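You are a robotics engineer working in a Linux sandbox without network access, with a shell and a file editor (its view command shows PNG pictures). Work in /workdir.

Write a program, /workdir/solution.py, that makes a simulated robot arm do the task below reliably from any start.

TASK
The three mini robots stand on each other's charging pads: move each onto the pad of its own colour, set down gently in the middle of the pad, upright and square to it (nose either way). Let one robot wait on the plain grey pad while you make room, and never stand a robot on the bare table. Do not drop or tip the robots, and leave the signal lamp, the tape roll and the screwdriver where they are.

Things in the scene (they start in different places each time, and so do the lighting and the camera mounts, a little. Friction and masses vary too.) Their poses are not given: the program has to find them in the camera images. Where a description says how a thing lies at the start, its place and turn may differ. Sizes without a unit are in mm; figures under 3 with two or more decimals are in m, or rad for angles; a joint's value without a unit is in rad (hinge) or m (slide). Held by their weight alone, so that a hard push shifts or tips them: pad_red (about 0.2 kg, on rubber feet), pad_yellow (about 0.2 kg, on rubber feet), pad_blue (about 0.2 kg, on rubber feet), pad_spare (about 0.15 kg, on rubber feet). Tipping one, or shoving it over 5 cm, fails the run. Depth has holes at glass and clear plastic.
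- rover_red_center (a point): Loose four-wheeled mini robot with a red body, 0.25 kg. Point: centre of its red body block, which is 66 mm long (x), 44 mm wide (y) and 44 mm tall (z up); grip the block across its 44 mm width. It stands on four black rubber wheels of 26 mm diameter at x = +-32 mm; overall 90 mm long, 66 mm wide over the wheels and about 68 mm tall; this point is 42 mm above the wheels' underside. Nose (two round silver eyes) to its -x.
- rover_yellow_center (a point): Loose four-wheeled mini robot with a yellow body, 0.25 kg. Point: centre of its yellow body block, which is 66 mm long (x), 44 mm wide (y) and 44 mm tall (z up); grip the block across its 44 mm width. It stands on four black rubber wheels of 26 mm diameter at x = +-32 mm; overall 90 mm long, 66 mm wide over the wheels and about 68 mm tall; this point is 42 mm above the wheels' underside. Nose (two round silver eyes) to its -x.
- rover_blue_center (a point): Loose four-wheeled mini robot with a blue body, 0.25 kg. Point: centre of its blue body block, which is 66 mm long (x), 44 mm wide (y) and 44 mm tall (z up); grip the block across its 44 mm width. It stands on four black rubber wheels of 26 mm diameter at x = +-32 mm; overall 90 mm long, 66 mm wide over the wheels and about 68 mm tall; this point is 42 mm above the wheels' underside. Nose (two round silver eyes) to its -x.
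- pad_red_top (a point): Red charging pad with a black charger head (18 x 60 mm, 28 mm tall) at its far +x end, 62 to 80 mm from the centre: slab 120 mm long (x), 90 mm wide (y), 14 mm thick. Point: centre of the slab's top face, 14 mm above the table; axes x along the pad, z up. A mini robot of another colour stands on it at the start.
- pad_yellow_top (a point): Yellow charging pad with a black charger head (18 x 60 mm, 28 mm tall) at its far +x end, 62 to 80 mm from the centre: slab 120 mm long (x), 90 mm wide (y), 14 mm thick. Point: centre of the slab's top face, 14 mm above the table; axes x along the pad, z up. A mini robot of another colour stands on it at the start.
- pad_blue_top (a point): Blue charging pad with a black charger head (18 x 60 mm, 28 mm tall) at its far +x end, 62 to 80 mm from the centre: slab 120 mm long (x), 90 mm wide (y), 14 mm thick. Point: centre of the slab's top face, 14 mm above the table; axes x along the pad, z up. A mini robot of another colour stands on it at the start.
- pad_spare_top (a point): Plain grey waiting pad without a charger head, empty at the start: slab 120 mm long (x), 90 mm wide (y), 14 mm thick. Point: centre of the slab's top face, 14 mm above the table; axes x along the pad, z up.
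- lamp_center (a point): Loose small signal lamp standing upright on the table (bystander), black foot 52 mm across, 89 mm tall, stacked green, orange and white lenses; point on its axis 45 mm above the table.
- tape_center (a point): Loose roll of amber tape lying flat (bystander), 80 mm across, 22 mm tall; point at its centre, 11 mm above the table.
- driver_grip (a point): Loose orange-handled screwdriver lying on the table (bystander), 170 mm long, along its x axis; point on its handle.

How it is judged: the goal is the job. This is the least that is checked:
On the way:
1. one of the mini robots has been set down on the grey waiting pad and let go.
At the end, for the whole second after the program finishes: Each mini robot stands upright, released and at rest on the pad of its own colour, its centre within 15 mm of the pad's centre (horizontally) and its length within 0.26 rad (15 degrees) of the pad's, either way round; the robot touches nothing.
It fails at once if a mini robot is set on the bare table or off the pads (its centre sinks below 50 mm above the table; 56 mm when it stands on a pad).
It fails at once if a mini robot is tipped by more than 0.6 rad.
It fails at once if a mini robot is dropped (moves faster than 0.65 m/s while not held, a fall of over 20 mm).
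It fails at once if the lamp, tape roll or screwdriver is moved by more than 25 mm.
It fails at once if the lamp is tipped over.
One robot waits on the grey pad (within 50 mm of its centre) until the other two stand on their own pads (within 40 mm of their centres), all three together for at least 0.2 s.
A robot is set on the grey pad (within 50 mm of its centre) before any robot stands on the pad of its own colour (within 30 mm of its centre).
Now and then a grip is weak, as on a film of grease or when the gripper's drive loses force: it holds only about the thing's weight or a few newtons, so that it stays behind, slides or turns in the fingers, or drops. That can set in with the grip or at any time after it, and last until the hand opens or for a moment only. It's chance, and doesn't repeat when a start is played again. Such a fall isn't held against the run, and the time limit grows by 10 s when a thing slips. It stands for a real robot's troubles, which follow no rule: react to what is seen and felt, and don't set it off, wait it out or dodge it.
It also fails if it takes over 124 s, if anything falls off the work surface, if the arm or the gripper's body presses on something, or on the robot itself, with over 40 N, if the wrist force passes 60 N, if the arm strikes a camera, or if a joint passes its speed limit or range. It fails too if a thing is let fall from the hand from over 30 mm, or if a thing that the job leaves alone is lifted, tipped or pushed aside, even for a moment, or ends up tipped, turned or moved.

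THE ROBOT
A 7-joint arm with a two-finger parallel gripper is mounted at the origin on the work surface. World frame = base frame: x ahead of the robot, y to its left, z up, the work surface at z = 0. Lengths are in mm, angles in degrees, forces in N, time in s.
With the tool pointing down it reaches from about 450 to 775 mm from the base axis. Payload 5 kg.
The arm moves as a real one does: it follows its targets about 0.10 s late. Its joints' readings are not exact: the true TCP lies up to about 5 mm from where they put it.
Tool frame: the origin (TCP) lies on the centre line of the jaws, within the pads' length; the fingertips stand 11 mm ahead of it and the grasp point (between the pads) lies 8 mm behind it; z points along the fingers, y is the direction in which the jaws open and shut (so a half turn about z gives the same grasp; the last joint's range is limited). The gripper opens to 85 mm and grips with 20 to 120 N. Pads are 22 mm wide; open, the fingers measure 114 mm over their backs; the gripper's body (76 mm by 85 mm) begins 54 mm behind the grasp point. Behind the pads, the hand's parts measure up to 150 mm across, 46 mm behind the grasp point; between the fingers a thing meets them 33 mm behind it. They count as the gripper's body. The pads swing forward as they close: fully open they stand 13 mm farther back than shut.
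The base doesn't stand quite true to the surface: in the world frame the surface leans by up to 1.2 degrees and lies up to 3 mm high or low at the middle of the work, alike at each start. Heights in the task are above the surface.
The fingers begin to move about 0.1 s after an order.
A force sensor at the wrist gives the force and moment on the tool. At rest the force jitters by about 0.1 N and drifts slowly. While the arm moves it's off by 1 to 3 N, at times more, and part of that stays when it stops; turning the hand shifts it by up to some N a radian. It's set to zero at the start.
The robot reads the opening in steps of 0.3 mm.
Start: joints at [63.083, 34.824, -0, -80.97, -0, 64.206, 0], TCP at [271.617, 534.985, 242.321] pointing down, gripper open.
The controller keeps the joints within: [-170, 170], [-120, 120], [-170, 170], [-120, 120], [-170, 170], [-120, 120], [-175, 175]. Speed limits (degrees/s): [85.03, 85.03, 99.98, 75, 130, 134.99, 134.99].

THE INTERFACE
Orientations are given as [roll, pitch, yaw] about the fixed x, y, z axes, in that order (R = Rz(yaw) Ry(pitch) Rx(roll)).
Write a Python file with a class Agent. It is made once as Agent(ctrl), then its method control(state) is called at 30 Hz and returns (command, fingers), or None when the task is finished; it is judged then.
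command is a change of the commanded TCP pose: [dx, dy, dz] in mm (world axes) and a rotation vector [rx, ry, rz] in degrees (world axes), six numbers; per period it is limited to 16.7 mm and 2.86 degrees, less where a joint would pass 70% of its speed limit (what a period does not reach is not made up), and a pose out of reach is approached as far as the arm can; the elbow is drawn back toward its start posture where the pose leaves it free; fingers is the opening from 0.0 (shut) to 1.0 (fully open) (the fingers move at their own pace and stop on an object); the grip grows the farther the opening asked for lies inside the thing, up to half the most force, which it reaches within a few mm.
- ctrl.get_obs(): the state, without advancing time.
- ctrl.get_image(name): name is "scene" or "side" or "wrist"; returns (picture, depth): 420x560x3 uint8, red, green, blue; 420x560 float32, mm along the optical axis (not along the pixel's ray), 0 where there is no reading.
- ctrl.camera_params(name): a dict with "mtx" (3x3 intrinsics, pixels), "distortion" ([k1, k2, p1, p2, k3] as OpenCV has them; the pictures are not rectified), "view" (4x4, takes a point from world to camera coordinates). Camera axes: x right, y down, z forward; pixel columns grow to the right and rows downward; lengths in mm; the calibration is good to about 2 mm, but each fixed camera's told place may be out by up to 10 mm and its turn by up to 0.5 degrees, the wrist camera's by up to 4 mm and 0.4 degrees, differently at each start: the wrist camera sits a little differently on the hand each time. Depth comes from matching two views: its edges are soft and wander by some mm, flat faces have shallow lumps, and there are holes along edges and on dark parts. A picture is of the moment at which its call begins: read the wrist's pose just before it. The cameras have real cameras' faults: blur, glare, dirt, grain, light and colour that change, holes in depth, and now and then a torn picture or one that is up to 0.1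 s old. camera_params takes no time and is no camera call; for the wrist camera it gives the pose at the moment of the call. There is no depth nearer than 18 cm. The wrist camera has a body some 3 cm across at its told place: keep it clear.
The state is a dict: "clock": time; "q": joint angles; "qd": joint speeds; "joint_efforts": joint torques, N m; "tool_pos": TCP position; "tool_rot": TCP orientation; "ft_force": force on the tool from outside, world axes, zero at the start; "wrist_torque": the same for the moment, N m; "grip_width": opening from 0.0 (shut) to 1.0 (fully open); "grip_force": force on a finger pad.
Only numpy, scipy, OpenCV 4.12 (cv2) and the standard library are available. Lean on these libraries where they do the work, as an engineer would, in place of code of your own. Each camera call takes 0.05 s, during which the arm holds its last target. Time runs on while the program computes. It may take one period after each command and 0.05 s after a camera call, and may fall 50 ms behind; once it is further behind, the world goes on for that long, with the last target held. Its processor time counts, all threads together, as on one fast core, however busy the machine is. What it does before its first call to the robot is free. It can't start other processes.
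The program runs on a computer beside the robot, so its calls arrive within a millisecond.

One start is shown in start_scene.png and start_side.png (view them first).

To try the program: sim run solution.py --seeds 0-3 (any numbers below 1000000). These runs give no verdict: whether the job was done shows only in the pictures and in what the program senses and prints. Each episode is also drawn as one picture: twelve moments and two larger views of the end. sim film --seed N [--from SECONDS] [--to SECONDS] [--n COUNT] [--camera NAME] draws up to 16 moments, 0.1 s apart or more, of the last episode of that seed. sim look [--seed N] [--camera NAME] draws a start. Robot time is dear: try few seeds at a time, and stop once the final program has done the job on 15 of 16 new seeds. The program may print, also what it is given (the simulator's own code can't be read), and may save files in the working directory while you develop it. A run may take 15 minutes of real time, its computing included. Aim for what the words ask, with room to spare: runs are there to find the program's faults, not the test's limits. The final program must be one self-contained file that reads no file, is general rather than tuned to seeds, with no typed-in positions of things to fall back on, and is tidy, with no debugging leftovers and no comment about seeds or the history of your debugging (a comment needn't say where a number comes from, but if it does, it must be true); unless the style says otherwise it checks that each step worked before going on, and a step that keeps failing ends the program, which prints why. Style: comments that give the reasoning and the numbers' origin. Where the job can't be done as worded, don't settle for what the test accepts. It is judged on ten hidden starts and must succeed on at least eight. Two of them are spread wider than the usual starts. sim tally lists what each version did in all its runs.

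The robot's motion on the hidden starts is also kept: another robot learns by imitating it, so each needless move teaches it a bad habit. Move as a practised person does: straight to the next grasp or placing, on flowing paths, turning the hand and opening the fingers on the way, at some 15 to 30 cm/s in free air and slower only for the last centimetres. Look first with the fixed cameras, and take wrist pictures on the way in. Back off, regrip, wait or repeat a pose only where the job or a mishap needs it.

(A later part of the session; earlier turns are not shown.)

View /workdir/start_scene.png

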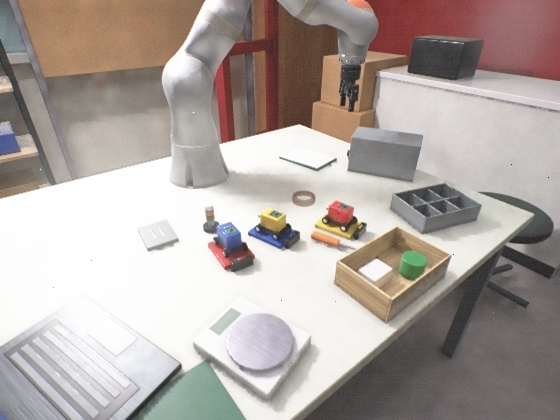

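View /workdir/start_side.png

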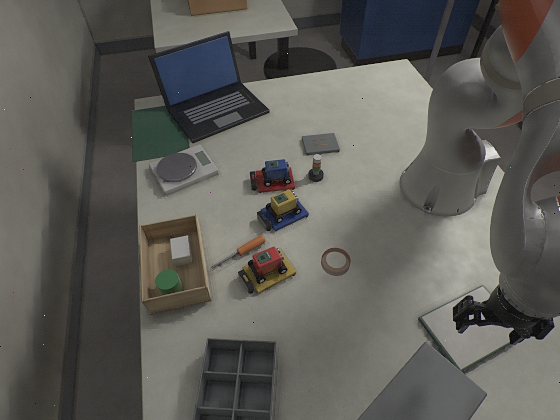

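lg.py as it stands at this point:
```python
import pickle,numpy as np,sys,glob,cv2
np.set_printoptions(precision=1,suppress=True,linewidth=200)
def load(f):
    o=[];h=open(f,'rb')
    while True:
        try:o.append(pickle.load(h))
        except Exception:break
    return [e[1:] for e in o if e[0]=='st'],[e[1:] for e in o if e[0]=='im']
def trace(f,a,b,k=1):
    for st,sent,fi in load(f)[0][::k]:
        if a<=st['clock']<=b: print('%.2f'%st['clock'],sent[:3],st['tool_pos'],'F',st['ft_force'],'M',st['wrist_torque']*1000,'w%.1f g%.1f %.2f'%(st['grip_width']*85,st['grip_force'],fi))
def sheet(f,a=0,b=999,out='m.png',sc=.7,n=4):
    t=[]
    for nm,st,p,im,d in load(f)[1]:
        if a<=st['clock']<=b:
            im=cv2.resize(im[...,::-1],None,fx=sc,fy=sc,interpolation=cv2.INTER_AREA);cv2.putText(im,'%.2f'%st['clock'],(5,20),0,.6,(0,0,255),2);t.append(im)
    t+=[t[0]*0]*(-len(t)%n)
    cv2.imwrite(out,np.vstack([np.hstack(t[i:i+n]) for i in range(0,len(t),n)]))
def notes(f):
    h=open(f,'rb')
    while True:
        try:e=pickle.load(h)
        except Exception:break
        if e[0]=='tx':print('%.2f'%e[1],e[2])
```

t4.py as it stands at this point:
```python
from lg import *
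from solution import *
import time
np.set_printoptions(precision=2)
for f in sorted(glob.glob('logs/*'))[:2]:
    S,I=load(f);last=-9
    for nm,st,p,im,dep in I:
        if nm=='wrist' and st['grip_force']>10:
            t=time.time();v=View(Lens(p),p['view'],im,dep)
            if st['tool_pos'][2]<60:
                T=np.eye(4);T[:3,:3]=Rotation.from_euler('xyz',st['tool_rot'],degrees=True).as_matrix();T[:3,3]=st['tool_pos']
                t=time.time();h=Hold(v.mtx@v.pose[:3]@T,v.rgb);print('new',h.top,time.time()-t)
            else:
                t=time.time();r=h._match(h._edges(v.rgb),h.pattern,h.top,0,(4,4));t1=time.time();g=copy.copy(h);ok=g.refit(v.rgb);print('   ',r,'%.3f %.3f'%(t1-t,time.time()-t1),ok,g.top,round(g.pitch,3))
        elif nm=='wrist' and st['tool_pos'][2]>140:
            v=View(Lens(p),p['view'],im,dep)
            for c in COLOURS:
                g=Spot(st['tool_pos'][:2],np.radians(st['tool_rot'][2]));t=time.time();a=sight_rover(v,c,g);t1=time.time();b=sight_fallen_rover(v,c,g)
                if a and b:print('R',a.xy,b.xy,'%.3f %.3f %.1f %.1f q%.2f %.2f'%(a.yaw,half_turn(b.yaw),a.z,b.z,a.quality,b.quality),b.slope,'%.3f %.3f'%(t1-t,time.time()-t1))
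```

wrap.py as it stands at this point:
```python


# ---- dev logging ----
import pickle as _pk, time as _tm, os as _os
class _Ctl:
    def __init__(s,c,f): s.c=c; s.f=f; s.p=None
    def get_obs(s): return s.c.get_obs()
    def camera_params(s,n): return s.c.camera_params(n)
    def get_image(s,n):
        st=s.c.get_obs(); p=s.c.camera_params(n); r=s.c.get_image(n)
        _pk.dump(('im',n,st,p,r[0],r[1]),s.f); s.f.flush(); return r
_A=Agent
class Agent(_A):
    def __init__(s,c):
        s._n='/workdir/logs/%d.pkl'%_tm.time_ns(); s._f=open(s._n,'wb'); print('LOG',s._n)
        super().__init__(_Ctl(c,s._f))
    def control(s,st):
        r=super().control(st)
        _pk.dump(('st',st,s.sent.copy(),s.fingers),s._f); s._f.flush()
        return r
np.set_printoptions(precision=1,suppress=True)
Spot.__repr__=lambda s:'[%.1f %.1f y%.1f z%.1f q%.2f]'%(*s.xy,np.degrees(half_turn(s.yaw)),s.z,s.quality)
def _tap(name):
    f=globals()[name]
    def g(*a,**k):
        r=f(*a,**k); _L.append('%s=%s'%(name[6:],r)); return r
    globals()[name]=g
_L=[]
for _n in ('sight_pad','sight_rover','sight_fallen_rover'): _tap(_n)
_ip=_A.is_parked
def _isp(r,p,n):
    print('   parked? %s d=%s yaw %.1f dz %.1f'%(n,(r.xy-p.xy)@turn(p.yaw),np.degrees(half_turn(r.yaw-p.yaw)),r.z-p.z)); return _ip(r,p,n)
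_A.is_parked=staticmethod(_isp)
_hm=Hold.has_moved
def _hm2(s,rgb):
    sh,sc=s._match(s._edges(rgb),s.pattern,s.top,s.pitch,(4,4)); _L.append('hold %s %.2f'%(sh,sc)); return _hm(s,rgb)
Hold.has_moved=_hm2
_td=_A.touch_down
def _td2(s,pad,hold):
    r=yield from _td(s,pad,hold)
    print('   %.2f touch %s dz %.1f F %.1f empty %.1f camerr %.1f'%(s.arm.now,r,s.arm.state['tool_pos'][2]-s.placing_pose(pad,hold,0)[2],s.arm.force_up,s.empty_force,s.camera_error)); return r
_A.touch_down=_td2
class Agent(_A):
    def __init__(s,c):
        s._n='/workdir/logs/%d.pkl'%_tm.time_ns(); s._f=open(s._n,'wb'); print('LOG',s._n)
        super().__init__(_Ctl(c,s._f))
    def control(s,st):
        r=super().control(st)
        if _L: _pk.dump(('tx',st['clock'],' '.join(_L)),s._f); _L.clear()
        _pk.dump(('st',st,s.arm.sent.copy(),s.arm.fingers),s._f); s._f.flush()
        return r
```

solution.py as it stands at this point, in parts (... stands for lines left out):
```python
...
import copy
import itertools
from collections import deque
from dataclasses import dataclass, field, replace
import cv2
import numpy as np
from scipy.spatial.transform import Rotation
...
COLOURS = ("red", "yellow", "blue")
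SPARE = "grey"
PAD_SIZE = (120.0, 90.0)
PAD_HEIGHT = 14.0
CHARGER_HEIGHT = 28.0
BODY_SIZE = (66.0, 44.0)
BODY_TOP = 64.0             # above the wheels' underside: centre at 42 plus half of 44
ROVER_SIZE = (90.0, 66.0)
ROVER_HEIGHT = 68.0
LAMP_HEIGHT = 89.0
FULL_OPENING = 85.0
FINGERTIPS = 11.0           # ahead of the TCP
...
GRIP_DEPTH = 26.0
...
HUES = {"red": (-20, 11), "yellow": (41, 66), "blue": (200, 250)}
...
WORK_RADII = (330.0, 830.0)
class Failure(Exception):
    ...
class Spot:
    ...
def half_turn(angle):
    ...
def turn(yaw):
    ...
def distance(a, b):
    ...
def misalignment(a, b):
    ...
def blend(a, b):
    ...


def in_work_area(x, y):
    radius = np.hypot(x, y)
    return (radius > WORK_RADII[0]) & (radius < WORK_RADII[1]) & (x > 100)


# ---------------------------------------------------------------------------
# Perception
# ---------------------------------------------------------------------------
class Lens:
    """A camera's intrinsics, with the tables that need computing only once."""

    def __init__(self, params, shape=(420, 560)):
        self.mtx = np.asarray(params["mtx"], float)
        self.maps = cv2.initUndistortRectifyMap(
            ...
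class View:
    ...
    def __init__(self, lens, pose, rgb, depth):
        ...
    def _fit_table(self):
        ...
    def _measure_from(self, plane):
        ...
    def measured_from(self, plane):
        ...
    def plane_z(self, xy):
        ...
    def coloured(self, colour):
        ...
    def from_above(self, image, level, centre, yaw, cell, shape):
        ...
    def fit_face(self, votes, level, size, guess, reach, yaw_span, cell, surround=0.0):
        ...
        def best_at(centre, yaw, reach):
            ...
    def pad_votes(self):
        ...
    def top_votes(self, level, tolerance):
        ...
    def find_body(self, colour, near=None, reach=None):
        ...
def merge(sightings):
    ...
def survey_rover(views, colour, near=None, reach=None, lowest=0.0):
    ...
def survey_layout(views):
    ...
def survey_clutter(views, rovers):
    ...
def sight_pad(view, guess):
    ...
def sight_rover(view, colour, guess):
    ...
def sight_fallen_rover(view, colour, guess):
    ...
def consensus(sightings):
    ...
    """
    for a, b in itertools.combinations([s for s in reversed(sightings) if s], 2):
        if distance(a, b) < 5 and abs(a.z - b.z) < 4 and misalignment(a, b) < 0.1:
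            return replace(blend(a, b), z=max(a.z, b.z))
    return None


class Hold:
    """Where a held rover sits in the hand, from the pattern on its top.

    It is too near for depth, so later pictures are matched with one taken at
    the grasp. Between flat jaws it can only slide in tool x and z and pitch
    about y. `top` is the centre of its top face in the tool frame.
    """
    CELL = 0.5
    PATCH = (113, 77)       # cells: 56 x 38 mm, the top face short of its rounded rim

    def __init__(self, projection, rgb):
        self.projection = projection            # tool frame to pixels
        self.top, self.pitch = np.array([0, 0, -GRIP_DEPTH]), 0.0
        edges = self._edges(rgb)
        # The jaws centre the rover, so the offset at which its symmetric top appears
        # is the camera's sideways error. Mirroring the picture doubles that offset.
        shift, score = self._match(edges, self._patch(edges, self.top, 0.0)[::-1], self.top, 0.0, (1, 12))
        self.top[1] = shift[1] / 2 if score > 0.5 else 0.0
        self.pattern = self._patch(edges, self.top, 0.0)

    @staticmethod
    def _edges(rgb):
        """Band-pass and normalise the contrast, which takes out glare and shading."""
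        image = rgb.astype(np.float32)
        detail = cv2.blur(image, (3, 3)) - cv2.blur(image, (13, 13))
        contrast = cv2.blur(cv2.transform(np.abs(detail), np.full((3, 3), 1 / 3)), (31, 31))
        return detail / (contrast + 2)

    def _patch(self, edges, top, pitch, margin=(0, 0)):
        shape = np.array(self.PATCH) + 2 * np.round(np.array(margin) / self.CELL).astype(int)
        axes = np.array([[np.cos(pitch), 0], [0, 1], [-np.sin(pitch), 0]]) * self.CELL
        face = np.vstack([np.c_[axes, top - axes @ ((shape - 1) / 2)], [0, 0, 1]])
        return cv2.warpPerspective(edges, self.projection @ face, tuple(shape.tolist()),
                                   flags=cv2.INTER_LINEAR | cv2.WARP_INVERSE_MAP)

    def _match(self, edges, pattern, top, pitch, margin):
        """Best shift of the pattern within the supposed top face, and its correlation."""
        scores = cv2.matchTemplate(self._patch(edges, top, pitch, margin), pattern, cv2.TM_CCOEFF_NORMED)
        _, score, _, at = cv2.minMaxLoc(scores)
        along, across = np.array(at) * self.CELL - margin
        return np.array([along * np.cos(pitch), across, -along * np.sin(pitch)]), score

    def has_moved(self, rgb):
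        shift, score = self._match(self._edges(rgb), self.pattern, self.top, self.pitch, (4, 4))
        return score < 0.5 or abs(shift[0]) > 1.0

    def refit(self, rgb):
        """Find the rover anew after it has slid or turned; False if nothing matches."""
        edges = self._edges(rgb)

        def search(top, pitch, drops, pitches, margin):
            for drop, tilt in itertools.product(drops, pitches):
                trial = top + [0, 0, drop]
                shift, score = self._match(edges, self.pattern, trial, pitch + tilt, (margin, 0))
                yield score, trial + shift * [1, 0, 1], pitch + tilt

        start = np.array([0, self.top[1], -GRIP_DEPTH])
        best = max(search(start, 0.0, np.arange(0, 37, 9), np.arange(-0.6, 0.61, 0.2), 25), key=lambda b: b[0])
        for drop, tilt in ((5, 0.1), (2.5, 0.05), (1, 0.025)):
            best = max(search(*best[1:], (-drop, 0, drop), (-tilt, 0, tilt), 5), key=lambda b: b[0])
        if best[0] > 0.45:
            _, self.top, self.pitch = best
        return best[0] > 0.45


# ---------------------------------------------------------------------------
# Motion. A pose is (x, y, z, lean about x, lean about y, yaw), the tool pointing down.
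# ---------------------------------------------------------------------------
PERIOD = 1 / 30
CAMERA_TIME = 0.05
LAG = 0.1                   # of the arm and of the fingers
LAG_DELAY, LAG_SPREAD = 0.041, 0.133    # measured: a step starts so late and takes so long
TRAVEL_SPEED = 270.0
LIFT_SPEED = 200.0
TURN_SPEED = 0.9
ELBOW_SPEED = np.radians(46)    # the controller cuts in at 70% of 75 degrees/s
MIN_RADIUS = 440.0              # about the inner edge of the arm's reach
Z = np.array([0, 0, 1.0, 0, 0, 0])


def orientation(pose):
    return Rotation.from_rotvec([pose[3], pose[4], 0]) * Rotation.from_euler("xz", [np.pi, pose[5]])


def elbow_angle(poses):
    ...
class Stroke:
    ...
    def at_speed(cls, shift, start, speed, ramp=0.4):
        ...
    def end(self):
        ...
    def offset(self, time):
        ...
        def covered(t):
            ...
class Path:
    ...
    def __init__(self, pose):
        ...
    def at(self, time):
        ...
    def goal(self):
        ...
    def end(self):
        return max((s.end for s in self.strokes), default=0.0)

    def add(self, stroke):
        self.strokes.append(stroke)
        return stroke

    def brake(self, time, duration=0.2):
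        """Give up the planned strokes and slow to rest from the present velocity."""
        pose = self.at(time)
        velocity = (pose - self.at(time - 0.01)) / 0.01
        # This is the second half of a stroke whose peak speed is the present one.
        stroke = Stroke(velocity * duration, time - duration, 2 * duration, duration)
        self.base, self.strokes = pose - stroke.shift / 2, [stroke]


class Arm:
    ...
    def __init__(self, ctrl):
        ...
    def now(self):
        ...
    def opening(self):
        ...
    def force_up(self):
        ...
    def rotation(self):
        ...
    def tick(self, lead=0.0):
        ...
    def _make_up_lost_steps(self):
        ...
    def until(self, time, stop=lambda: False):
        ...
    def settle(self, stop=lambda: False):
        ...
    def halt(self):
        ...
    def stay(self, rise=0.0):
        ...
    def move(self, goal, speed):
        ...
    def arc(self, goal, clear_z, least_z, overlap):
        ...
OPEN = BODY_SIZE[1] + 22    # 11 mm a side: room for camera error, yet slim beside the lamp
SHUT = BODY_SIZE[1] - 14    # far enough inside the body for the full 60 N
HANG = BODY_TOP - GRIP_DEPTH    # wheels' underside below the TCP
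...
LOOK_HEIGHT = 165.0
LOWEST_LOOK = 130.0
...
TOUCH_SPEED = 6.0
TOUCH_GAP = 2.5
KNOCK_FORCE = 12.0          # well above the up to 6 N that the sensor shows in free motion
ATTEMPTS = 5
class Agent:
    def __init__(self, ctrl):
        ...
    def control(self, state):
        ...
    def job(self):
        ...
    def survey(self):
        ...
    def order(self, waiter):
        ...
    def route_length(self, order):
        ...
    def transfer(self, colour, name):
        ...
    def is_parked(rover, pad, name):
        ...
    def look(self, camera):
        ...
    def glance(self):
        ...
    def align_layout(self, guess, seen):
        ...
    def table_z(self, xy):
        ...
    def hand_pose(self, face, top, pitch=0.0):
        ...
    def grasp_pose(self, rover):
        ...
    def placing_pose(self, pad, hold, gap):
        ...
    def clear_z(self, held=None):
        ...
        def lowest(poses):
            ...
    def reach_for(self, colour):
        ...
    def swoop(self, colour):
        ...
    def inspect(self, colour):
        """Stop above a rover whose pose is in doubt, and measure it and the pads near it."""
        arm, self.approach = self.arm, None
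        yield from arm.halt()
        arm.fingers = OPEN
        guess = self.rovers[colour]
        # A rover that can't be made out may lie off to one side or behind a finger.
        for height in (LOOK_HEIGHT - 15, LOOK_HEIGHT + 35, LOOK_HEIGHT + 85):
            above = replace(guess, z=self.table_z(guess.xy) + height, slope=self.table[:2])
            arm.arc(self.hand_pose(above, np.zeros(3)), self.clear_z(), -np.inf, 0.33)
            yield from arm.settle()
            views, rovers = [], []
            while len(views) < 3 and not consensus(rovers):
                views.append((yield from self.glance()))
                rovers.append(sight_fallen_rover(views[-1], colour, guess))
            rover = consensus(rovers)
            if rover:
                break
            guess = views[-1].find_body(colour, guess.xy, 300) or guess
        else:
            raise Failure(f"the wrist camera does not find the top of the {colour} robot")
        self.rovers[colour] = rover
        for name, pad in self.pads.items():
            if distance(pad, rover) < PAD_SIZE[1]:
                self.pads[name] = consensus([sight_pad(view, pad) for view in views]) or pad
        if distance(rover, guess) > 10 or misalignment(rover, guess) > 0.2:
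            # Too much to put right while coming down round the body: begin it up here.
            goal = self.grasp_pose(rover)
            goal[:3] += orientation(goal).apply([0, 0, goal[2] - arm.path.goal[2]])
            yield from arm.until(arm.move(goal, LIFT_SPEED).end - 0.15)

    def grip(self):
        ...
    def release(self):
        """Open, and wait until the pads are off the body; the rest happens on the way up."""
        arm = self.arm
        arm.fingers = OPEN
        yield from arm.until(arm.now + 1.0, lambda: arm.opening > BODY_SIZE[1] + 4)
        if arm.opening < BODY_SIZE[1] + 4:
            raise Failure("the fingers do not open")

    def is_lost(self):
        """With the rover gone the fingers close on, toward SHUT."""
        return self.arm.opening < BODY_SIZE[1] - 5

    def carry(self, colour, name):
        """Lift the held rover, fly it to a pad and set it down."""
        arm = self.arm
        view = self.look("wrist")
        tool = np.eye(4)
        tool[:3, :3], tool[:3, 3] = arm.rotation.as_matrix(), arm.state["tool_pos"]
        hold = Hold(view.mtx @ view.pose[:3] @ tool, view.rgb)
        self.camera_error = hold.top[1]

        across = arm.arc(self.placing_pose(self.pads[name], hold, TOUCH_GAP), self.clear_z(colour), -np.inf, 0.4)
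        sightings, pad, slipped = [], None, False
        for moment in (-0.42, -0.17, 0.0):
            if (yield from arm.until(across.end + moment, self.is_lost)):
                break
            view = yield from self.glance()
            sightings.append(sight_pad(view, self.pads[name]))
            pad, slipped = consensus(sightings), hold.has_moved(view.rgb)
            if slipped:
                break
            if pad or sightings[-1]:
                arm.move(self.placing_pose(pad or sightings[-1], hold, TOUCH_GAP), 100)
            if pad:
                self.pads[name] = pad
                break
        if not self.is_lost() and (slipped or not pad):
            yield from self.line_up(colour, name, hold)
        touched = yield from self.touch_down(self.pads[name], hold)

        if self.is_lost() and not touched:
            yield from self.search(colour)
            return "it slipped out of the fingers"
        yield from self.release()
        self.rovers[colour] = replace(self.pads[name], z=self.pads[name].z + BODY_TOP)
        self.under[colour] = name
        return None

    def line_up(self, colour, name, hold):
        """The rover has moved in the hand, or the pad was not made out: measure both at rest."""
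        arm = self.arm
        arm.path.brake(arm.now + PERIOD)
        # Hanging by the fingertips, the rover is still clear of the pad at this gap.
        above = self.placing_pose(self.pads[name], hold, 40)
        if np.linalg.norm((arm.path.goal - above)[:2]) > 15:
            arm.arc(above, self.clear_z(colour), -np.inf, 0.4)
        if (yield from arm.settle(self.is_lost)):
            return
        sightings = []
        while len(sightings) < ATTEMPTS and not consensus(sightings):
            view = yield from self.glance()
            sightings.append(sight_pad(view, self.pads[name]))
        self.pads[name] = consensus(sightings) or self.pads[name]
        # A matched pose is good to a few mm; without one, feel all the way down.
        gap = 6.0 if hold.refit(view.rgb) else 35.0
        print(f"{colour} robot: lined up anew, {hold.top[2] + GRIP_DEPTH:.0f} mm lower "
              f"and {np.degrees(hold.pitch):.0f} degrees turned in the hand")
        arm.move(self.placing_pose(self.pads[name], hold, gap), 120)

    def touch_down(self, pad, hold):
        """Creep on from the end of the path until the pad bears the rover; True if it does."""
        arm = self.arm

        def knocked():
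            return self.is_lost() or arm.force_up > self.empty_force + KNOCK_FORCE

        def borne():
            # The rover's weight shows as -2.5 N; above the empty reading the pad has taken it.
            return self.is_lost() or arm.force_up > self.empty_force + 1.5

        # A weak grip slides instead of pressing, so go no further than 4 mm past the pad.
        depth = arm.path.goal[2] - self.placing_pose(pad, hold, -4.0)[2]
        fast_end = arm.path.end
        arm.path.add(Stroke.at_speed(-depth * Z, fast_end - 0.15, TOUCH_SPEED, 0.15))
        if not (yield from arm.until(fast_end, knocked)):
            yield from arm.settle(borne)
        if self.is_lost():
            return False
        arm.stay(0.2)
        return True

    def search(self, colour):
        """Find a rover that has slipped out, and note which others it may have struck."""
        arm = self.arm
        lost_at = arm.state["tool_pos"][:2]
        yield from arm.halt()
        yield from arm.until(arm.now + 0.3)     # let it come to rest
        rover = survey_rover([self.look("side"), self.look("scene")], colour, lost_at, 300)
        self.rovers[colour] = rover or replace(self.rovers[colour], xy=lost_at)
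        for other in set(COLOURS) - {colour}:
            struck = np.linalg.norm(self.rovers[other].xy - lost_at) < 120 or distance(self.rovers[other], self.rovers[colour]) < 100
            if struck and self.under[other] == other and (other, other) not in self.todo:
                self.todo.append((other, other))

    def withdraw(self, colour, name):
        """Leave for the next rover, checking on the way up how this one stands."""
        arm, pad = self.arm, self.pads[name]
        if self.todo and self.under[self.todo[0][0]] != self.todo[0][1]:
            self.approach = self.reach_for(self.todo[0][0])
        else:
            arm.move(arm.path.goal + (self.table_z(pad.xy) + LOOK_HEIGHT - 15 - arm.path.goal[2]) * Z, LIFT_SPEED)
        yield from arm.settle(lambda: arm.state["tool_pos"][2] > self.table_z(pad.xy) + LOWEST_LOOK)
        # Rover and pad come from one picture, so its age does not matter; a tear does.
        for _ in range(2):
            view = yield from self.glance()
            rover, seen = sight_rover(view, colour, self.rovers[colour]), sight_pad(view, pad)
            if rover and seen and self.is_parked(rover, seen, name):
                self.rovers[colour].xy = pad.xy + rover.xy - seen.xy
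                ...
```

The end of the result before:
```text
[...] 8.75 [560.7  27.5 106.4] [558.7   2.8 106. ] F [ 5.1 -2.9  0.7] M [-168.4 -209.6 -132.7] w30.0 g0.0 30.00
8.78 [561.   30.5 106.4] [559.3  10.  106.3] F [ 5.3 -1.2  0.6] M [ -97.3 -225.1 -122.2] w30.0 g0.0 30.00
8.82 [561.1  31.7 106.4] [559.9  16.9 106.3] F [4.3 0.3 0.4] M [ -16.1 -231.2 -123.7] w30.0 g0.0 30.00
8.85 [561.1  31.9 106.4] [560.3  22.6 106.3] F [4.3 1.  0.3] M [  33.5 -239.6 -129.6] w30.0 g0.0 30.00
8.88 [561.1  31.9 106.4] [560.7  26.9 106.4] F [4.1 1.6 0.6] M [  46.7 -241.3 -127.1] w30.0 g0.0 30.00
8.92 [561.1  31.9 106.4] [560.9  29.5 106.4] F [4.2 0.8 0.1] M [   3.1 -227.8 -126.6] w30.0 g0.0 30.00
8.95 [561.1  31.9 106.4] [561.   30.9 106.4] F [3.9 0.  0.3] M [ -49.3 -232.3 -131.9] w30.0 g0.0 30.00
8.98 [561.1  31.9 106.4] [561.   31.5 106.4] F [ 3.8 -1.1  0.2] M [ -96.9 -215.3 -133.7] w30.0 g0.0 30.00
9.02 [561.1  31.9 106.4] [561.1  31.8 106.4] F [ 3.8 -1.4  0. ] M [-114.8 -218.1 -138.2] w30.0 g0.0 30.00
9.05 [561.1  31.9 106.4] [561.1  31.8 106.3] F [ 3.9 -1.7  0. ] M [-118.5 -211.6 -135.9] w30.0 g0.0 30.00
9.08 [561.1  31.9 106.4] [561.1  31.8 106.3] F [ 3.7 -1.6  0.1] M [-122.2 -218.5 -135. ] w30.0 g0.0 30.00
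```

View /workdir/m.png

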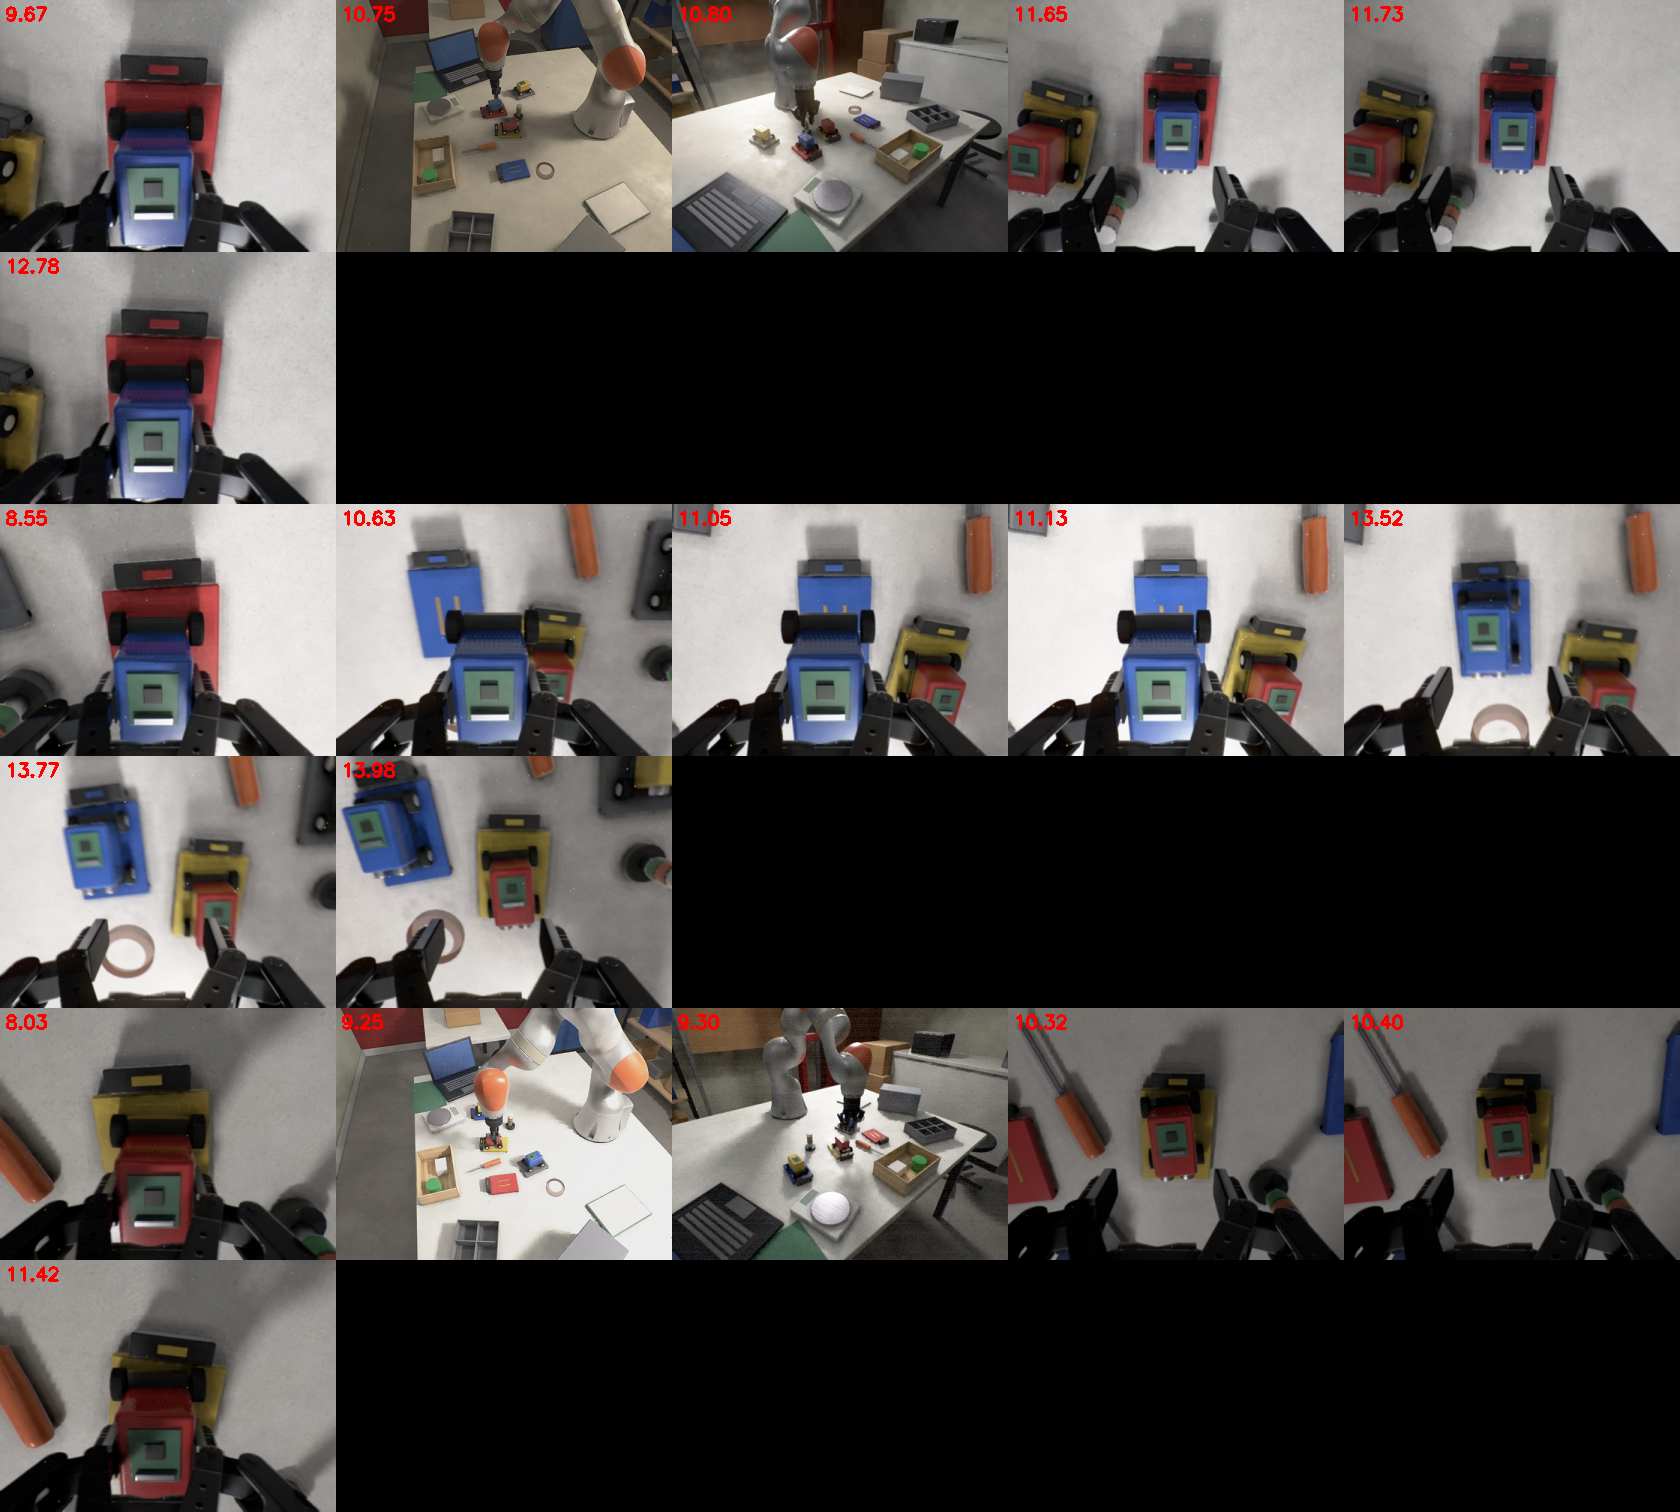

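```bash
cd /workdir; cat > t5.py <<'E'
from lg import *
from solution import *
np.set_printoptions(precision=2)
S,I=load('logs/1799224494883082506.pkl')
for nm,st,p,im,dep in I:
    if nm=='wrist' and 8.4<st['clock']<11.2:
        v=View(Lens(p),p['view'],im,dep)
        if st['clock']<9:
            T=np.eye(4);T[:3,:3]=Rotation.from_euler('xyz',st['tool_rot'],degrees=True).as_matrix();T[:3,3]=st['tool_pos']
            h=Hold(v.mtx@v.pose[:3]@T,v.rgb);ref=v.rgb
        else:
            e=h._edges(v.rgb)
            for pitch in np.arange(-.2,.11,.04):
                b=max(((h._match(e,h.pattern,h.top+[0,0,d],pitch,(10,1))+(d,)) for d in range(-2,12)),key=lambda r:r[1]);print(round(pitch,2),b[0],round(b[1],3),b[2])
            print()
cv2.imwrite('m.png',cv2.resize(np.hstack([ref[160:,150:370,::-1],v.rgb[160:,150:370,::-1]]),None,fx=3,fy=3))
E
python3 t5.py
```

View /workdir/m.png

```text
-0.2 [-5.39  0.   -1.09] 0.638 11
-0.16 [-3.46  0.   -0.56] 0.665 8
-0.12 [-2.48  0.   -0.3 ] 0.702 6
-0.08 [-0.5   0.   -0.04] 0.706 3
-0.04 [1.5  0.   0.06] 0.64 0
0.0 [-1.  0.  0.] 0.61 5
0.04 [ 0.5   0.   -0.02] 0.639 3
0.08 [ 1.99  0.5  -0.16] 0.632 1

-0.2 [-5.39  0.   -1.09] 0.645 11
-0.16 [-3.46  0.   -0.56] 0.675 8
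-0.12 [-2.48  0.   -0.3 ] 0.709 6
-0.08 [-0.5   0.   -0.04] 0.714 3
-0.04 [1.5  0.   0.06] 0.649 0
0.0 [-1.  0.  0.] 0.609 5
0.04 [ 0.5   0.   -0.02] 0.635 3
0.08 [ 1.99  0.5  -0.16] 0.63 1

-0.2 [-5.39  0.   -1.09] 0.631 11
-0.16 [-2.96  0.   -0.48] 0.664 7
-0.12 [-1.99  0.   -0.24] 0.7 5
-0.08 [-0.5   0.   -0.04] 0.704 3
-0.04 [1.5  0.5  0.06] 0.641 0
0.0 [-1.  0.  0.] 0.603 5
0.04 [ 0.5   0.   -0.02] 0.632 3
0.08 [ 1.5   0.5  -0.12] 0.635 2
```

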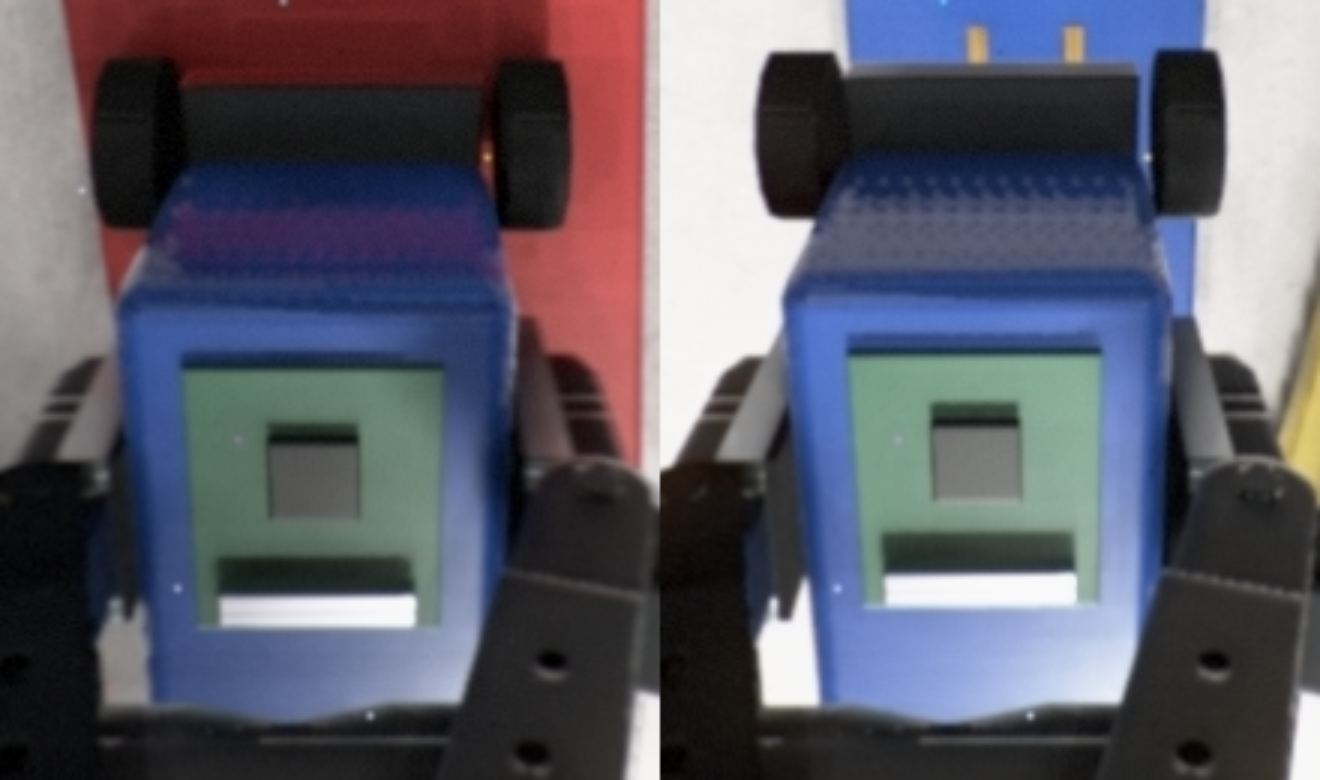

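```bash
cd /workdir; python3 - <<'E'
s=open('solution.py').read()
a=s.index("class Hold:"); b=s.index("# ---------------------------------------------------------------------------\n# Motion.")
s=s[:a]+'''class Hold:
    """Where a held rover sits in the hand; `top` is its top's centre in the tool frame.

    It is too near for depth, so later pictures are matched with one taken at
    the grasp. Between flat jaws it can only slide in tool x and z and pitch
    about y. Its top alone looks much the same after a slide as after a pitch;
    the wheels, far below the fingers, tell the two apart.
    """
    CELL = 0.5
    # (centre from the top's centre, size): the top short of its rounded rim, and
    # the two wheels toward the camera, at the height of their axle.
    TOP_PATCH = ((0, 0, 0), (48, 38))
    WHEEL_PATCH = ((37, 0, BODY_TOP - 13), (26, 74))

    def __init__(self, projection, rgb):
        self.projection = projection            # tool frame to pixels
        self.top, self.pitch = np.array([0, 0, -GRIP_DEPTH]), 0.0
        edges = self._edges(rgb)
        # The jaws centre the rover, so the offset at which its symmetric top appears
        # is the camera's sideways error. Mirroring the picture doubles that offset.
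        mirrored = {self.TOP_PATCH: self._cut(edges, self.TOP_PATCH, self.top, 0.0)[::-1]}
        score, shift = self._match(edges, mirrored, self.top, 0.0, (1, 12))
        self.top[1] = shift[1] / 2 if score > 0.5 else 0.0
        self.patterns = {patch: self._cut(edges, patch, self.top, 0.0)
                         for patch in (self.TOP_PATCH, self.WHEEL_PATCH)}

    @staticmethod
    def _edges(rgb):
        """Band-pass and normalise the contrast, which takes out glare and shading."""
        image = rgb.astype(np.float32)
        detail = cv2.blur(image, (3, 3)) - cv2.blur(image, (13, 13))
        contrast = cv2.blur(cv2.transform(np.abs(detail), np.full((3, 3), 1 / 3)), (31, 31))
        return detail / (contrast + 2)

    def _cut(self, edges, patch, top, pitch, margin=(0, 0)):
        """The patch as it would look from above, were the rover at (top, pitch)."""
        centre, size = patch
        shape = np.round((np.array(size) + 2 * np.array(margin)) / self.CELL).astype(int) + 1
        axes = Rotation.from_rotvec([0, pitch, 0]).as_matrix()
        steps = axes[:, :2] * self.CELL
        face = np.vstack([np.c_[steps, top + axes @ centre - steps @ ((shape - 1) / 2)], [0, 0, 1]])
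        return cv2.warpPerspective(edges, self.projection @ face, tuple(shape.tolist()),
                                   flags=cv2.INTER_LINEAR | cv2.WARP_INVERSE_MAP)

    def _match(self, edges, patterns, top, pitch, margin):
        """The best mean correlation, and the shift of the rover that gives it."""
        scores = sum(cv2.matchTemplate(self._cut(edges, patch, top, pitch, margin), pattern, cv2.TM_CCOEFF_NORMED)
                     for patch, pattern in patterns.items())
        _, score, _, at = cv2.minMaxLoc(scores / len(patterns))
        along, across = np.array(at) * self.CELL - margin
        return score, np.array([along * np.cos(pitch), across, -along * np.sin(pitch)])

    def has_moved(self, rgb):
        """At rest in the hand the top correlates at 0.65 to 0.95, within half a mm."""
        top_only = {self.TOP_PATCH: self.patterns[self.TOP_PATCH]}
        score, shift = self._match(self._edges(rgb), top_only, self.top, self.pitch, (4, 4))
        return score < 0.5 or abs(shift[0]) > 0.75

    def refit(self, rgb):
        """Find the rover anew after it has slid or turned; False if nothing matches."""
        edges = self._edges(rgb)

        def best_of(top, pitch, drops, tilts, margin):
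            fits = []
            for drop, tilt in itertools.product(drops, tilts):
                trial = top + [0, 0, drop]
                score, shift = self._match(edges, self.patterns, trial, pitch + tilt, (margin, 0))
                fits.append((score, trial + shift, pitch + tilt))
            return max(fits, key=lambda fit: fit[0])

        fit = best_of(self.top, 0.0, np.arange(0, 36, 7), np.arange(-0.5, 0.51, 0.1), 18)
        for drop, tilt in ((4, 0.05), (2, 0.03), (1, 0.015)):
            fit = best_of(*fit[1:], (-drop, 0, drop), (-tilt, 0, tilt), 5)
        if fit[0] > 0.4:
            _, self.top, self.pitch = fit
        return fit[0] > 0.4


'''+s[b:]
open('solution.py','w').write(s)
w=open('wrap.py').read().replace("sh,sc=s._match(s._edges(rgb),s.pattern,s.top,s.pitch,(4,4))","sc,sh=s._match(s._edges(rgb),{s.TOP_PATCH:s.patterns[s.TOP_PATCH]},s.top,s.pitch,(4,4))")
open('wrap.py','w').write(w)
E
cat > t4.py <<'E'
from lg import *
from solution import *
import time
np.set_printoptions(precision=2)
for f in sorted(glob.glob('logs/*')):
    S,I=load(f);print(f)
    for nm,st,p,im,dep in I:
        if nm=='wrist' and st['grip_force']>10:
            v=View(Lens(p),p['view'],im,dep)
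            if st['tool_pos'][2]<65:
                T=np.eye(4);T[:3,:3]=Rotation.from_euler('xyz',st['tool_rot'],degrees=True).as_matrix();T[:3,3]=st['tool_pos']
                h=Hold(v.mtx@v.pose[:3]@T,v.rgb)
            else:
                e=h._edges(v.rgb);r=h._match(e,{h.TOP_PATCH:h.patterns[h.TOP_PATCH]},h.top,0,(4,4));t1=time.time();g=copy.copy(h);ok=g.refit(v.rgb);print('   %.2f %.2f'%(st['clock'],r[0]),r[1],'%.3f'%(time.time()-t1),ok,g.top,round(g.pitch,3),'%.2f'%g._match(e,g.patterns,g.top,g.pitch,(1,0))[0])
E
python3 t4.py
```

```text
logs/1799224494834466794.pkl
   5.85 0.93 [ 0.  0. -0.] 0.402 True [  0.    -0.25 -26.  ] -0.0 0.77
   6.10 0.91 [ 0.  0. -0.] 0.407 True [  0.    -0.25 -26.  ] -0.0 0.75
   11.25 0.92 [ 0.  0. -0.] 0.409 True [  0.   0. -26.] -0.0 0.63
   11.50 0.92 [ 0.  0. -0.] 0.420 True [  0.   0. -26.] -0.0 0.67
   16.35 0.92 [ 0.  0. -0.] 0.414 True [  0.    -0.25 -26.  ] -0.0 0.79
   16.60 0.91 [ 0.  0. -0.] 0.430 True [  0.    -0.25 -26.  ] -0.0 0.72
   21.22 0.87 [ 0.  0. -0.] 0.431 True [  0.   0. -26.] -0.0 0.76
   21.47 0.87 [ 0.  0. -0.] 0.422 True [  0.   0. -26.] -0.0 0.73
logs/1799224494883082506.pkl
   4.92 0.86 [ 0.   0.5 -0. ] 0.431 True [  0.    -0.75 -26.  ] -0.0 0.74
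   5.17 0.92 [ 0.   0.5 -0. ] 0.429 True [  0.    -0.75 -26.  ] -0.0 0.77
   10.63 0.67 [ 2.5  0.5 -0. ] 0.422 True [ -0.5  -0.5 -22. ] 0.015 0.65
   11.05 0.68 [ 2.5  0.5 -0. ] 0.412 True [ -0.5  -0.5 -22. ] 0.015 0.68
   11.13 0.67 [ 2.5  0.5 -0. ] 0.411 True [ -0.5   -0.5  -21.99] 0.015 0.68
   16.43 0.91 [ 0.5  0.  -0. ] 0.410 True [  1.    -0.75 -26.99] -0.015 0.80
   16.68 0.91 [ 0.5  0.  -0. ] 0.415 True [  0.5   -0.75 -26.  ] -0.0 0.79
   21.23 0.93 [ 0.  0. -0.] 0.416 True [  0.    -0.25 -26.  ] -0.0 0.79
   21.48 0.94 [ 0.  0. -0.] 0.416 True [  0.    -0.25 -26.  ] -0.0 0.76
logs/1799224494946269170.pkl
   5.75 0.84 [ 0.   0.5 -0. ] 0.414 True [  0.   -0.5 -26. ] -0.0 0.64
   6.00 0.78 [ 0.   0.5 -0. ] 0.420 True [  0.   -0.5 -26. ] -0.0 0.61
   14.63 0.93 [ 0.  0. -0.] 0.418 True [  0.    -0.25 -26.  ] -0.0 0.71
   14.88 0.93 [ 0.  0. -0.] 0.414 True [  0.    -0.25 -26.  ] -0.0 0.70
   19.83 0.80 [ 0.  0. -0.] 0.409 True [  0.   -0.5 -26. ] -0.0 0.77
   20.08 0.78 [ 0.5  0.  -0. ] 0.416 True [  0.5  -0.5 -26. ] -0.0 0.67
   25.30 0.71 [ 0.  -0.5 -0. ] 0.416 True [  1.     0.   -26.99] -0.015 0.67
   25.55 0.73 [ 0.  -0.5 -0. ] 0.415 True [  0.   0. -26.] -0.0 0.64
logs/1799224494980313981.pkl
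   4.57 0.77 [ 0.  0. -0.] 0.402 True [  0.     0.25 -26.  ] 0.015 0.57
   4.82 0.70 [ 0.  0. -0.] 0.399 True [  0.     0.25 -26.  ] -0.0 0.63
   5.00 0.66 [ 0.  0. -0.] 0.405 True [  0.     0.25 -26.  ] -0.0 0.58
   12.63 0.94 [ 0.  0. -0.] 0.404 True [  0.     0.25 -26.  ] -0.0 0.76
   12.88 0.92 [ 0.  0. -0.] 0.404 True [  0.     0.25 -26.  ] -0.0 0.71
   18.40 0.84 [ 0.  0. -0.] 0.406 True [  0.   -0.5 -26. ] -0.0 0.62
   18.65 0.76 [ 0.  0. -0.] 0.407 True [  0.   -0.5 -26. ] -0.0 0.57
   23.90 0.78 [ 0.  0. -0.] 0.408 True [  1.     0.25 -27.  ] -0.0 0.59
   24.15 0.76 [ 0.  0. -0.] 0.407 True [  0.     0.25 -26.  ] -0.0 0.58
```

```bash
cd /workdir; python3 - <<'E'
s=open('solution.py').read()
def rep(a,b):
    global s
    assert s.count(a)==1,a
    s=s.replace(a,b)
def span(a,b,new):
    global s
    i=s.index(a);j=s.index(b,i);s=s[:i]+new+s[j:]
span("        image = rgb.astype(np.float32)\n        detail","    def _cut",'''        image = cv2.transform(rgb.astype(np.float32), np.full((1, 3), 1 / 3))
        detail = cv2.blur(image, (3, 3)) - cv2.blur(image, (13, 13))
        return detail / (cv2.blur(np.abs(detail), (31, 31)) + 2)

''')
span("    def brake(self","class Arm",'''    def brake(self, time, which=lambda stroke: True, duration=0.16):
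        """Give up the chosen strokes, and slow to rest from the velocity they had."""
        dropped = Path(np.zeros(6))
        dropped.strokes = [s for s in self.strokes if which(s)]
        velocity = (dropped.at(time) - dropped.at(time - 0.01)) / 0.01
        # This is the second half of a stroke whose peak speed is the present one.
        stroke = Stroke(velocity * duration, time - duration, 2 * duration, duration)
        self.base = self.base + dropped.at(time) - stroke.shift / 2
        self.strokes = [s for s in self.strokes if not which(s)] + [stroke]


''')
span("    def is_lost(self)","    def search(self",'''    def is_lost(self):
        """With the rover gone the fingers close on, toward SHUT."""
        return self.arm.opening < BODY_SIZE[1] - 5

    def is_weak(self):
        """A sound grip reads 60 N; a slipping one was measured at under 40."""
        return self.arm.state["grip_force"] < 45

    def carry(self, colour, name):
        """Lift the held rover, fly it to a pad, set it down and let go."""
        arm, trouble = self.arm, None
        view = self.look("wrist")
        tool = np.eye(4)
        tool[:3, :3], tool[:3, 3] = arm.rotation.as_matrix(), arm.state["tool_pos"]
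        hold = Hold(view.mtx @ view.pose[:3] @ tool, view.rgb)
        self.camera_error = hold.top[1]

        rover, source = self.rovers[colour], self.pads[self.under[colour]]
        from_pad = distance(rover, source) < 25 and abs(rover.z - source.z - BODY_TOP) < 4
        across = arm.arc(self.placing_pose(self.pads[name], hold, TOUCH_GAP), self.clear_z(colour), -np.inf, 0.4)
        yield from arm.tick()
        if from_pad and (yield from arm.until(across.start + 0.15, self.is_weak)):
            # Still over its pad: put it back for a new grip rather than lose it on the way.
            arm.path.brake(arm.now + PERIOD)
            name, trouble, landed = self.under[colour], "the grip went weak on lifting", False
        else:
            landed = ((yield from self.fly_in(across, name, hold))
                      and (yield from self.touch_down(name, hold, self.is_weak)))
        if not landed and not self.is_lost():
            landed = ((yield from self.line_up(name, hold))
                      or (yield from self.touch_down(name, hold, self.is_lost)))
        if not landed:
            yield from self.search(colour)
            return "it slipped out of the fingers"
        yield from self.release()
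        self.rovers[colour] = replace(self.pads[name], z=self.pads[name].z + BODY_TOP)
        self.under[colour] = name
        return trouble

    def fly_in(self, across, name, hold):
        """Correct the placing on the way in; True if the pad is found and the rover sits as gripped."""
        arm, sightings = self.arm, []
        for moment in (-0.42, -0.17, 0.0):
            if (yield from arm.until(across.end + moment, self.is_lost)):
                return False
            view = yield from self.glance()
            sightings.append(sight_pad(view, self.pads[name]))
            pad = consensus(sightings)
            if pad or sightings[-1]:
                arm.move(self.placing_pose(pad or sightings[-1], hold, TOUCH_GAP), 100)
            if hold.has_moved(view.rgb):
                return False
            if pad:
                self.pads[name] = pad
                return True
        return False

    def line_up(self, name, hold):
        """Measure the pad and the rover's seat in the hand at rest, and start down again.

        Returns True if the rover has already slid down onto the pad.
        """
        arm = self.arm
        # At a gap of 40 mm even a rover that hangs by the fingertips is clear of the pad.
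        safe_z = self.placing_pose(self.pads[name], hold, 40)[2]
        arm.path.brake(arm.now + PERIOD, lambda stroke: stroke.shift[2] < -10)
        if (yield from arm.until(arm.path.end - 0.2, self.is_lost)):
            return False
        arm.move(arm.path.goal + min(safe_z - arm.path.goal[2], 0) * Z, LIFT_SPEED)
        if (yield from arm.settle(self.is_lost)):
            return False
        sightings = []
        while len(sightings) < 3 and not consensus(sightings):
            view = yield from self.glance()
            sightings.append(sight_pad(view, self.pads[name]))
        self.pads[name] = consensus(sightings) or self.pads[name]
        # The rover weighs 2.5 N; with under half of that on the hand it stands on something.
        if arm.sent[2] < safe_z - 3 and arm.force_up > self.empty_force - 1.2:
            return not self.is_lost()
        # A matched seat is good to a few mm; without one, feel all the way down.
        gap = 5.0 if hold.refit(view.rgb) else 35.0
        print(f"Lined up anew: the robot hangs {hold.top[2] + GRIP_DEPTH:.0f} mm lower, "
              f"turned by {np.degrees(hold.pitch):.0f} degrees")
        arm.move(self.placing_pose(self.pads[name], hold, gap), 120)
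        return False

    def touch_down(self, name, hold, break_off):
        """Creep on from the end of the path until the pad bears the rover; True if it does."""
        arm = self.arm

        def pressing(force):
            return arm.force_up > self.empty_force + force

        # A weak grip slides instead of pressing, so go no further than 4 mm past the pad.
        depth = arm.path.goal[2] - self.placing_pose(self.pads[name], hold, -4.0)[2]
        fast_end = arm.path.end
        arm.path.add(Stroke.at_speed(-depth * Z, fast_end - 0.15, TOUCH_SPEED, 0.15))
        stopped = yield from arm.until(fast_end, lambda: break_off() or pressing(KNOCK_FORCE))
        if not stopped:
            # The rover's weight reads as -2.5 N; above the empty reading the pad has taken it.
            yield from arm.settle(lambda: self.is_lost() or pressing(1.5))
        arm.stay(0.2)
        return not self.is_lost() and (not stopped or pressing(KNOCK_FORCE))

''')
rep("""        yield from arm.halt()
        yield from arm.until(arm.now + 0.3)""","""        yield from arm.halt()
        arm.fingers = OPEN
        yield from arm.until(arm.now + 0.3)""")
open('solution.py','w').write(s)
w=open('wrap.py').read().replace("def _td2(s,pad,hold):\n    r=yield from _td(s,pad,hold)","def _td2(s,name,hold,b):\n    r=yield from _td(s,name,hold,b); pad=s.pads[name]")
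open('wrap.py','w').write(w)
E
python3 t4.py | awk '{print}' | cut -c1-100 | head -60
```

```text
logs/1799224494834466794.pkl
   5.85 0.93 [ 0.  0. -0.] 0.156 True [  0.    -0.25 -26.  ] -0.0 0.79
   6.10 0.90 [ 0.  0. -0.] 0.157 True [  0.    -0.25 -26.  ] -0.0 0.78
   11.25 0.92 [ 0.  0. -0.] 0.158 True [  0.   0. -26.] -0.0 0.68
   11.50 0.91 [ 0.  0. -0.] 0.158 True [  0.   0. -26.] -0.0 0.71
   16.35 0.90 [ 0.  0. -0.] 0.157 True [  0.    -0.25 -26.  ] -0.0 0.79
   16.60 0.89 [ 0.  0. -0.] 0.155 True [  0.    -0.25 -26.  ] -0.0 0.72
   21.22 0.86 [ 0.  0. -0.] 0.159 True [  0.   0. -26.] -0.0 0.75
   21.47 0.86 [ 0.  0. -0.] 0.157 True [  0.   0. -26.] -0.0 0.72
logs/1799224494883082506.pkl
   4.92 0.85 [ 0.   0.5 -0. ] 0.158 True [  0.    -0.75 -26.  ] -0.0 0.76
   5.17 0.92 [ 0.   0.5 -0. ] 0.157 True [  0.    -0.75 -26.  ] -0.0 0.81
   10.63 0.66 [ 2.5  0.5 -0. ] 0.156 True [ -0.5  -0.5 -22. ] 0.015 0.67
   11.05 0.67 [ 2.5  0.5 -0. ] 0.158 True [ -0.5   -0.5  -21.99] 0.015 0.73
   11.13 0.67 [ 2.5  0.5 -0. ] 0.159 True [ -0.5   -0.5  -21.99] 0.015 0.72
   16.43 0.91 [ 0.5  0.  -0. ] 0.158 True [  0.5   -0.75 -26.  ] -0.0 0.80
   16.68 0.90 [ 0.5  0.  -0. ] 0.158 True [  0.5   -0.75 -26.  ] -0.0 0.81
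   21.23 0.93 [ 0.  0. -0.] 0.159 True [  0.    -0.25 -26.  ] -0.0 0.78
   21.48 0.94 [ 0.  0. -0.] 0.159 True [  0.    -0.25 -26.  ] -0.0 0.75
logs/1799224494946269170.pkl
   5.75 0.84 [ 0.   0.5 -0. ] 0.156 True [  0.   -0.5 -26. ] 0.015 0.66
   6.00 0.78 [ 0.   0.5 -0. ] 0.156 True [  0.   -0.5 -26. ] -0.0 0.63
   14.63 0.93 [ 0.  0. -0.] 0.157 True [  0.    -0.25 -26.  ] -0.0 0.76
   14.88 0.93 [ 0.  0. -0.] 0.155 True [  0.    -0.25 -26.  ] -0.0 0.75
   19.83 0.78 [ 0.  0. -0.] 0.158 True [  0.   -0.5 -26. ] -0.0 0.77
   20.08 0.76 [ 0.5  0.  -0. ] 0.159 True [  1.    -0.5  -26.99] -0.015 0.68
   25.30 0.70 [ 0.  -0.5 -0. ] 0.158 True [  1.     0.   -26.99] -0.015 0.66
   25.55 0.72 [ 0.  -0.5 -0. ] 0.154 True [  0.   0. -26.] -0.0 0.63
logs/1799224494980313981.pkl
   4.57 0.77 [ 0.  0. -0.] 0.155 True [  0.     0.25 -26.  ] 0.015 0.59
   4.82 0.69 [ 0.  0. -0.] 0.156 True [  0.     0.25 -26.  ] -0.0 0.66
   5.00 0.66 [ 0.  0. -0.] 0.157 True [  0.     0.25 -26.  ] -0.0 0.61
   12.63 0.93 [ 0.  0. -0.] 0.157 True [  0.   0. -26.] -0.0 0.77
   12.88 0.91 [ 0.  0. -0.] 0.166 True [  0.   0. -26.] -0.0 0.72
   18.40 0.82 [ 0.  0. -0.] 0.159 True [  0.   -0.5 -26. ] -0.0 0.64
   18.65 0.74 [ 0.  0. -0.] 0.159 True [  0.   -0.5 -26. ] -0.0 0.59
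   23.90 0.76 [ 0.  0. -0.] 0.160 True [  1.   0. -27.] -0.0 0.59
   24.15 0.75 [ 0.  0. -0.] 0.165 True [  1.   0. -27.] -0.0 0.58
```

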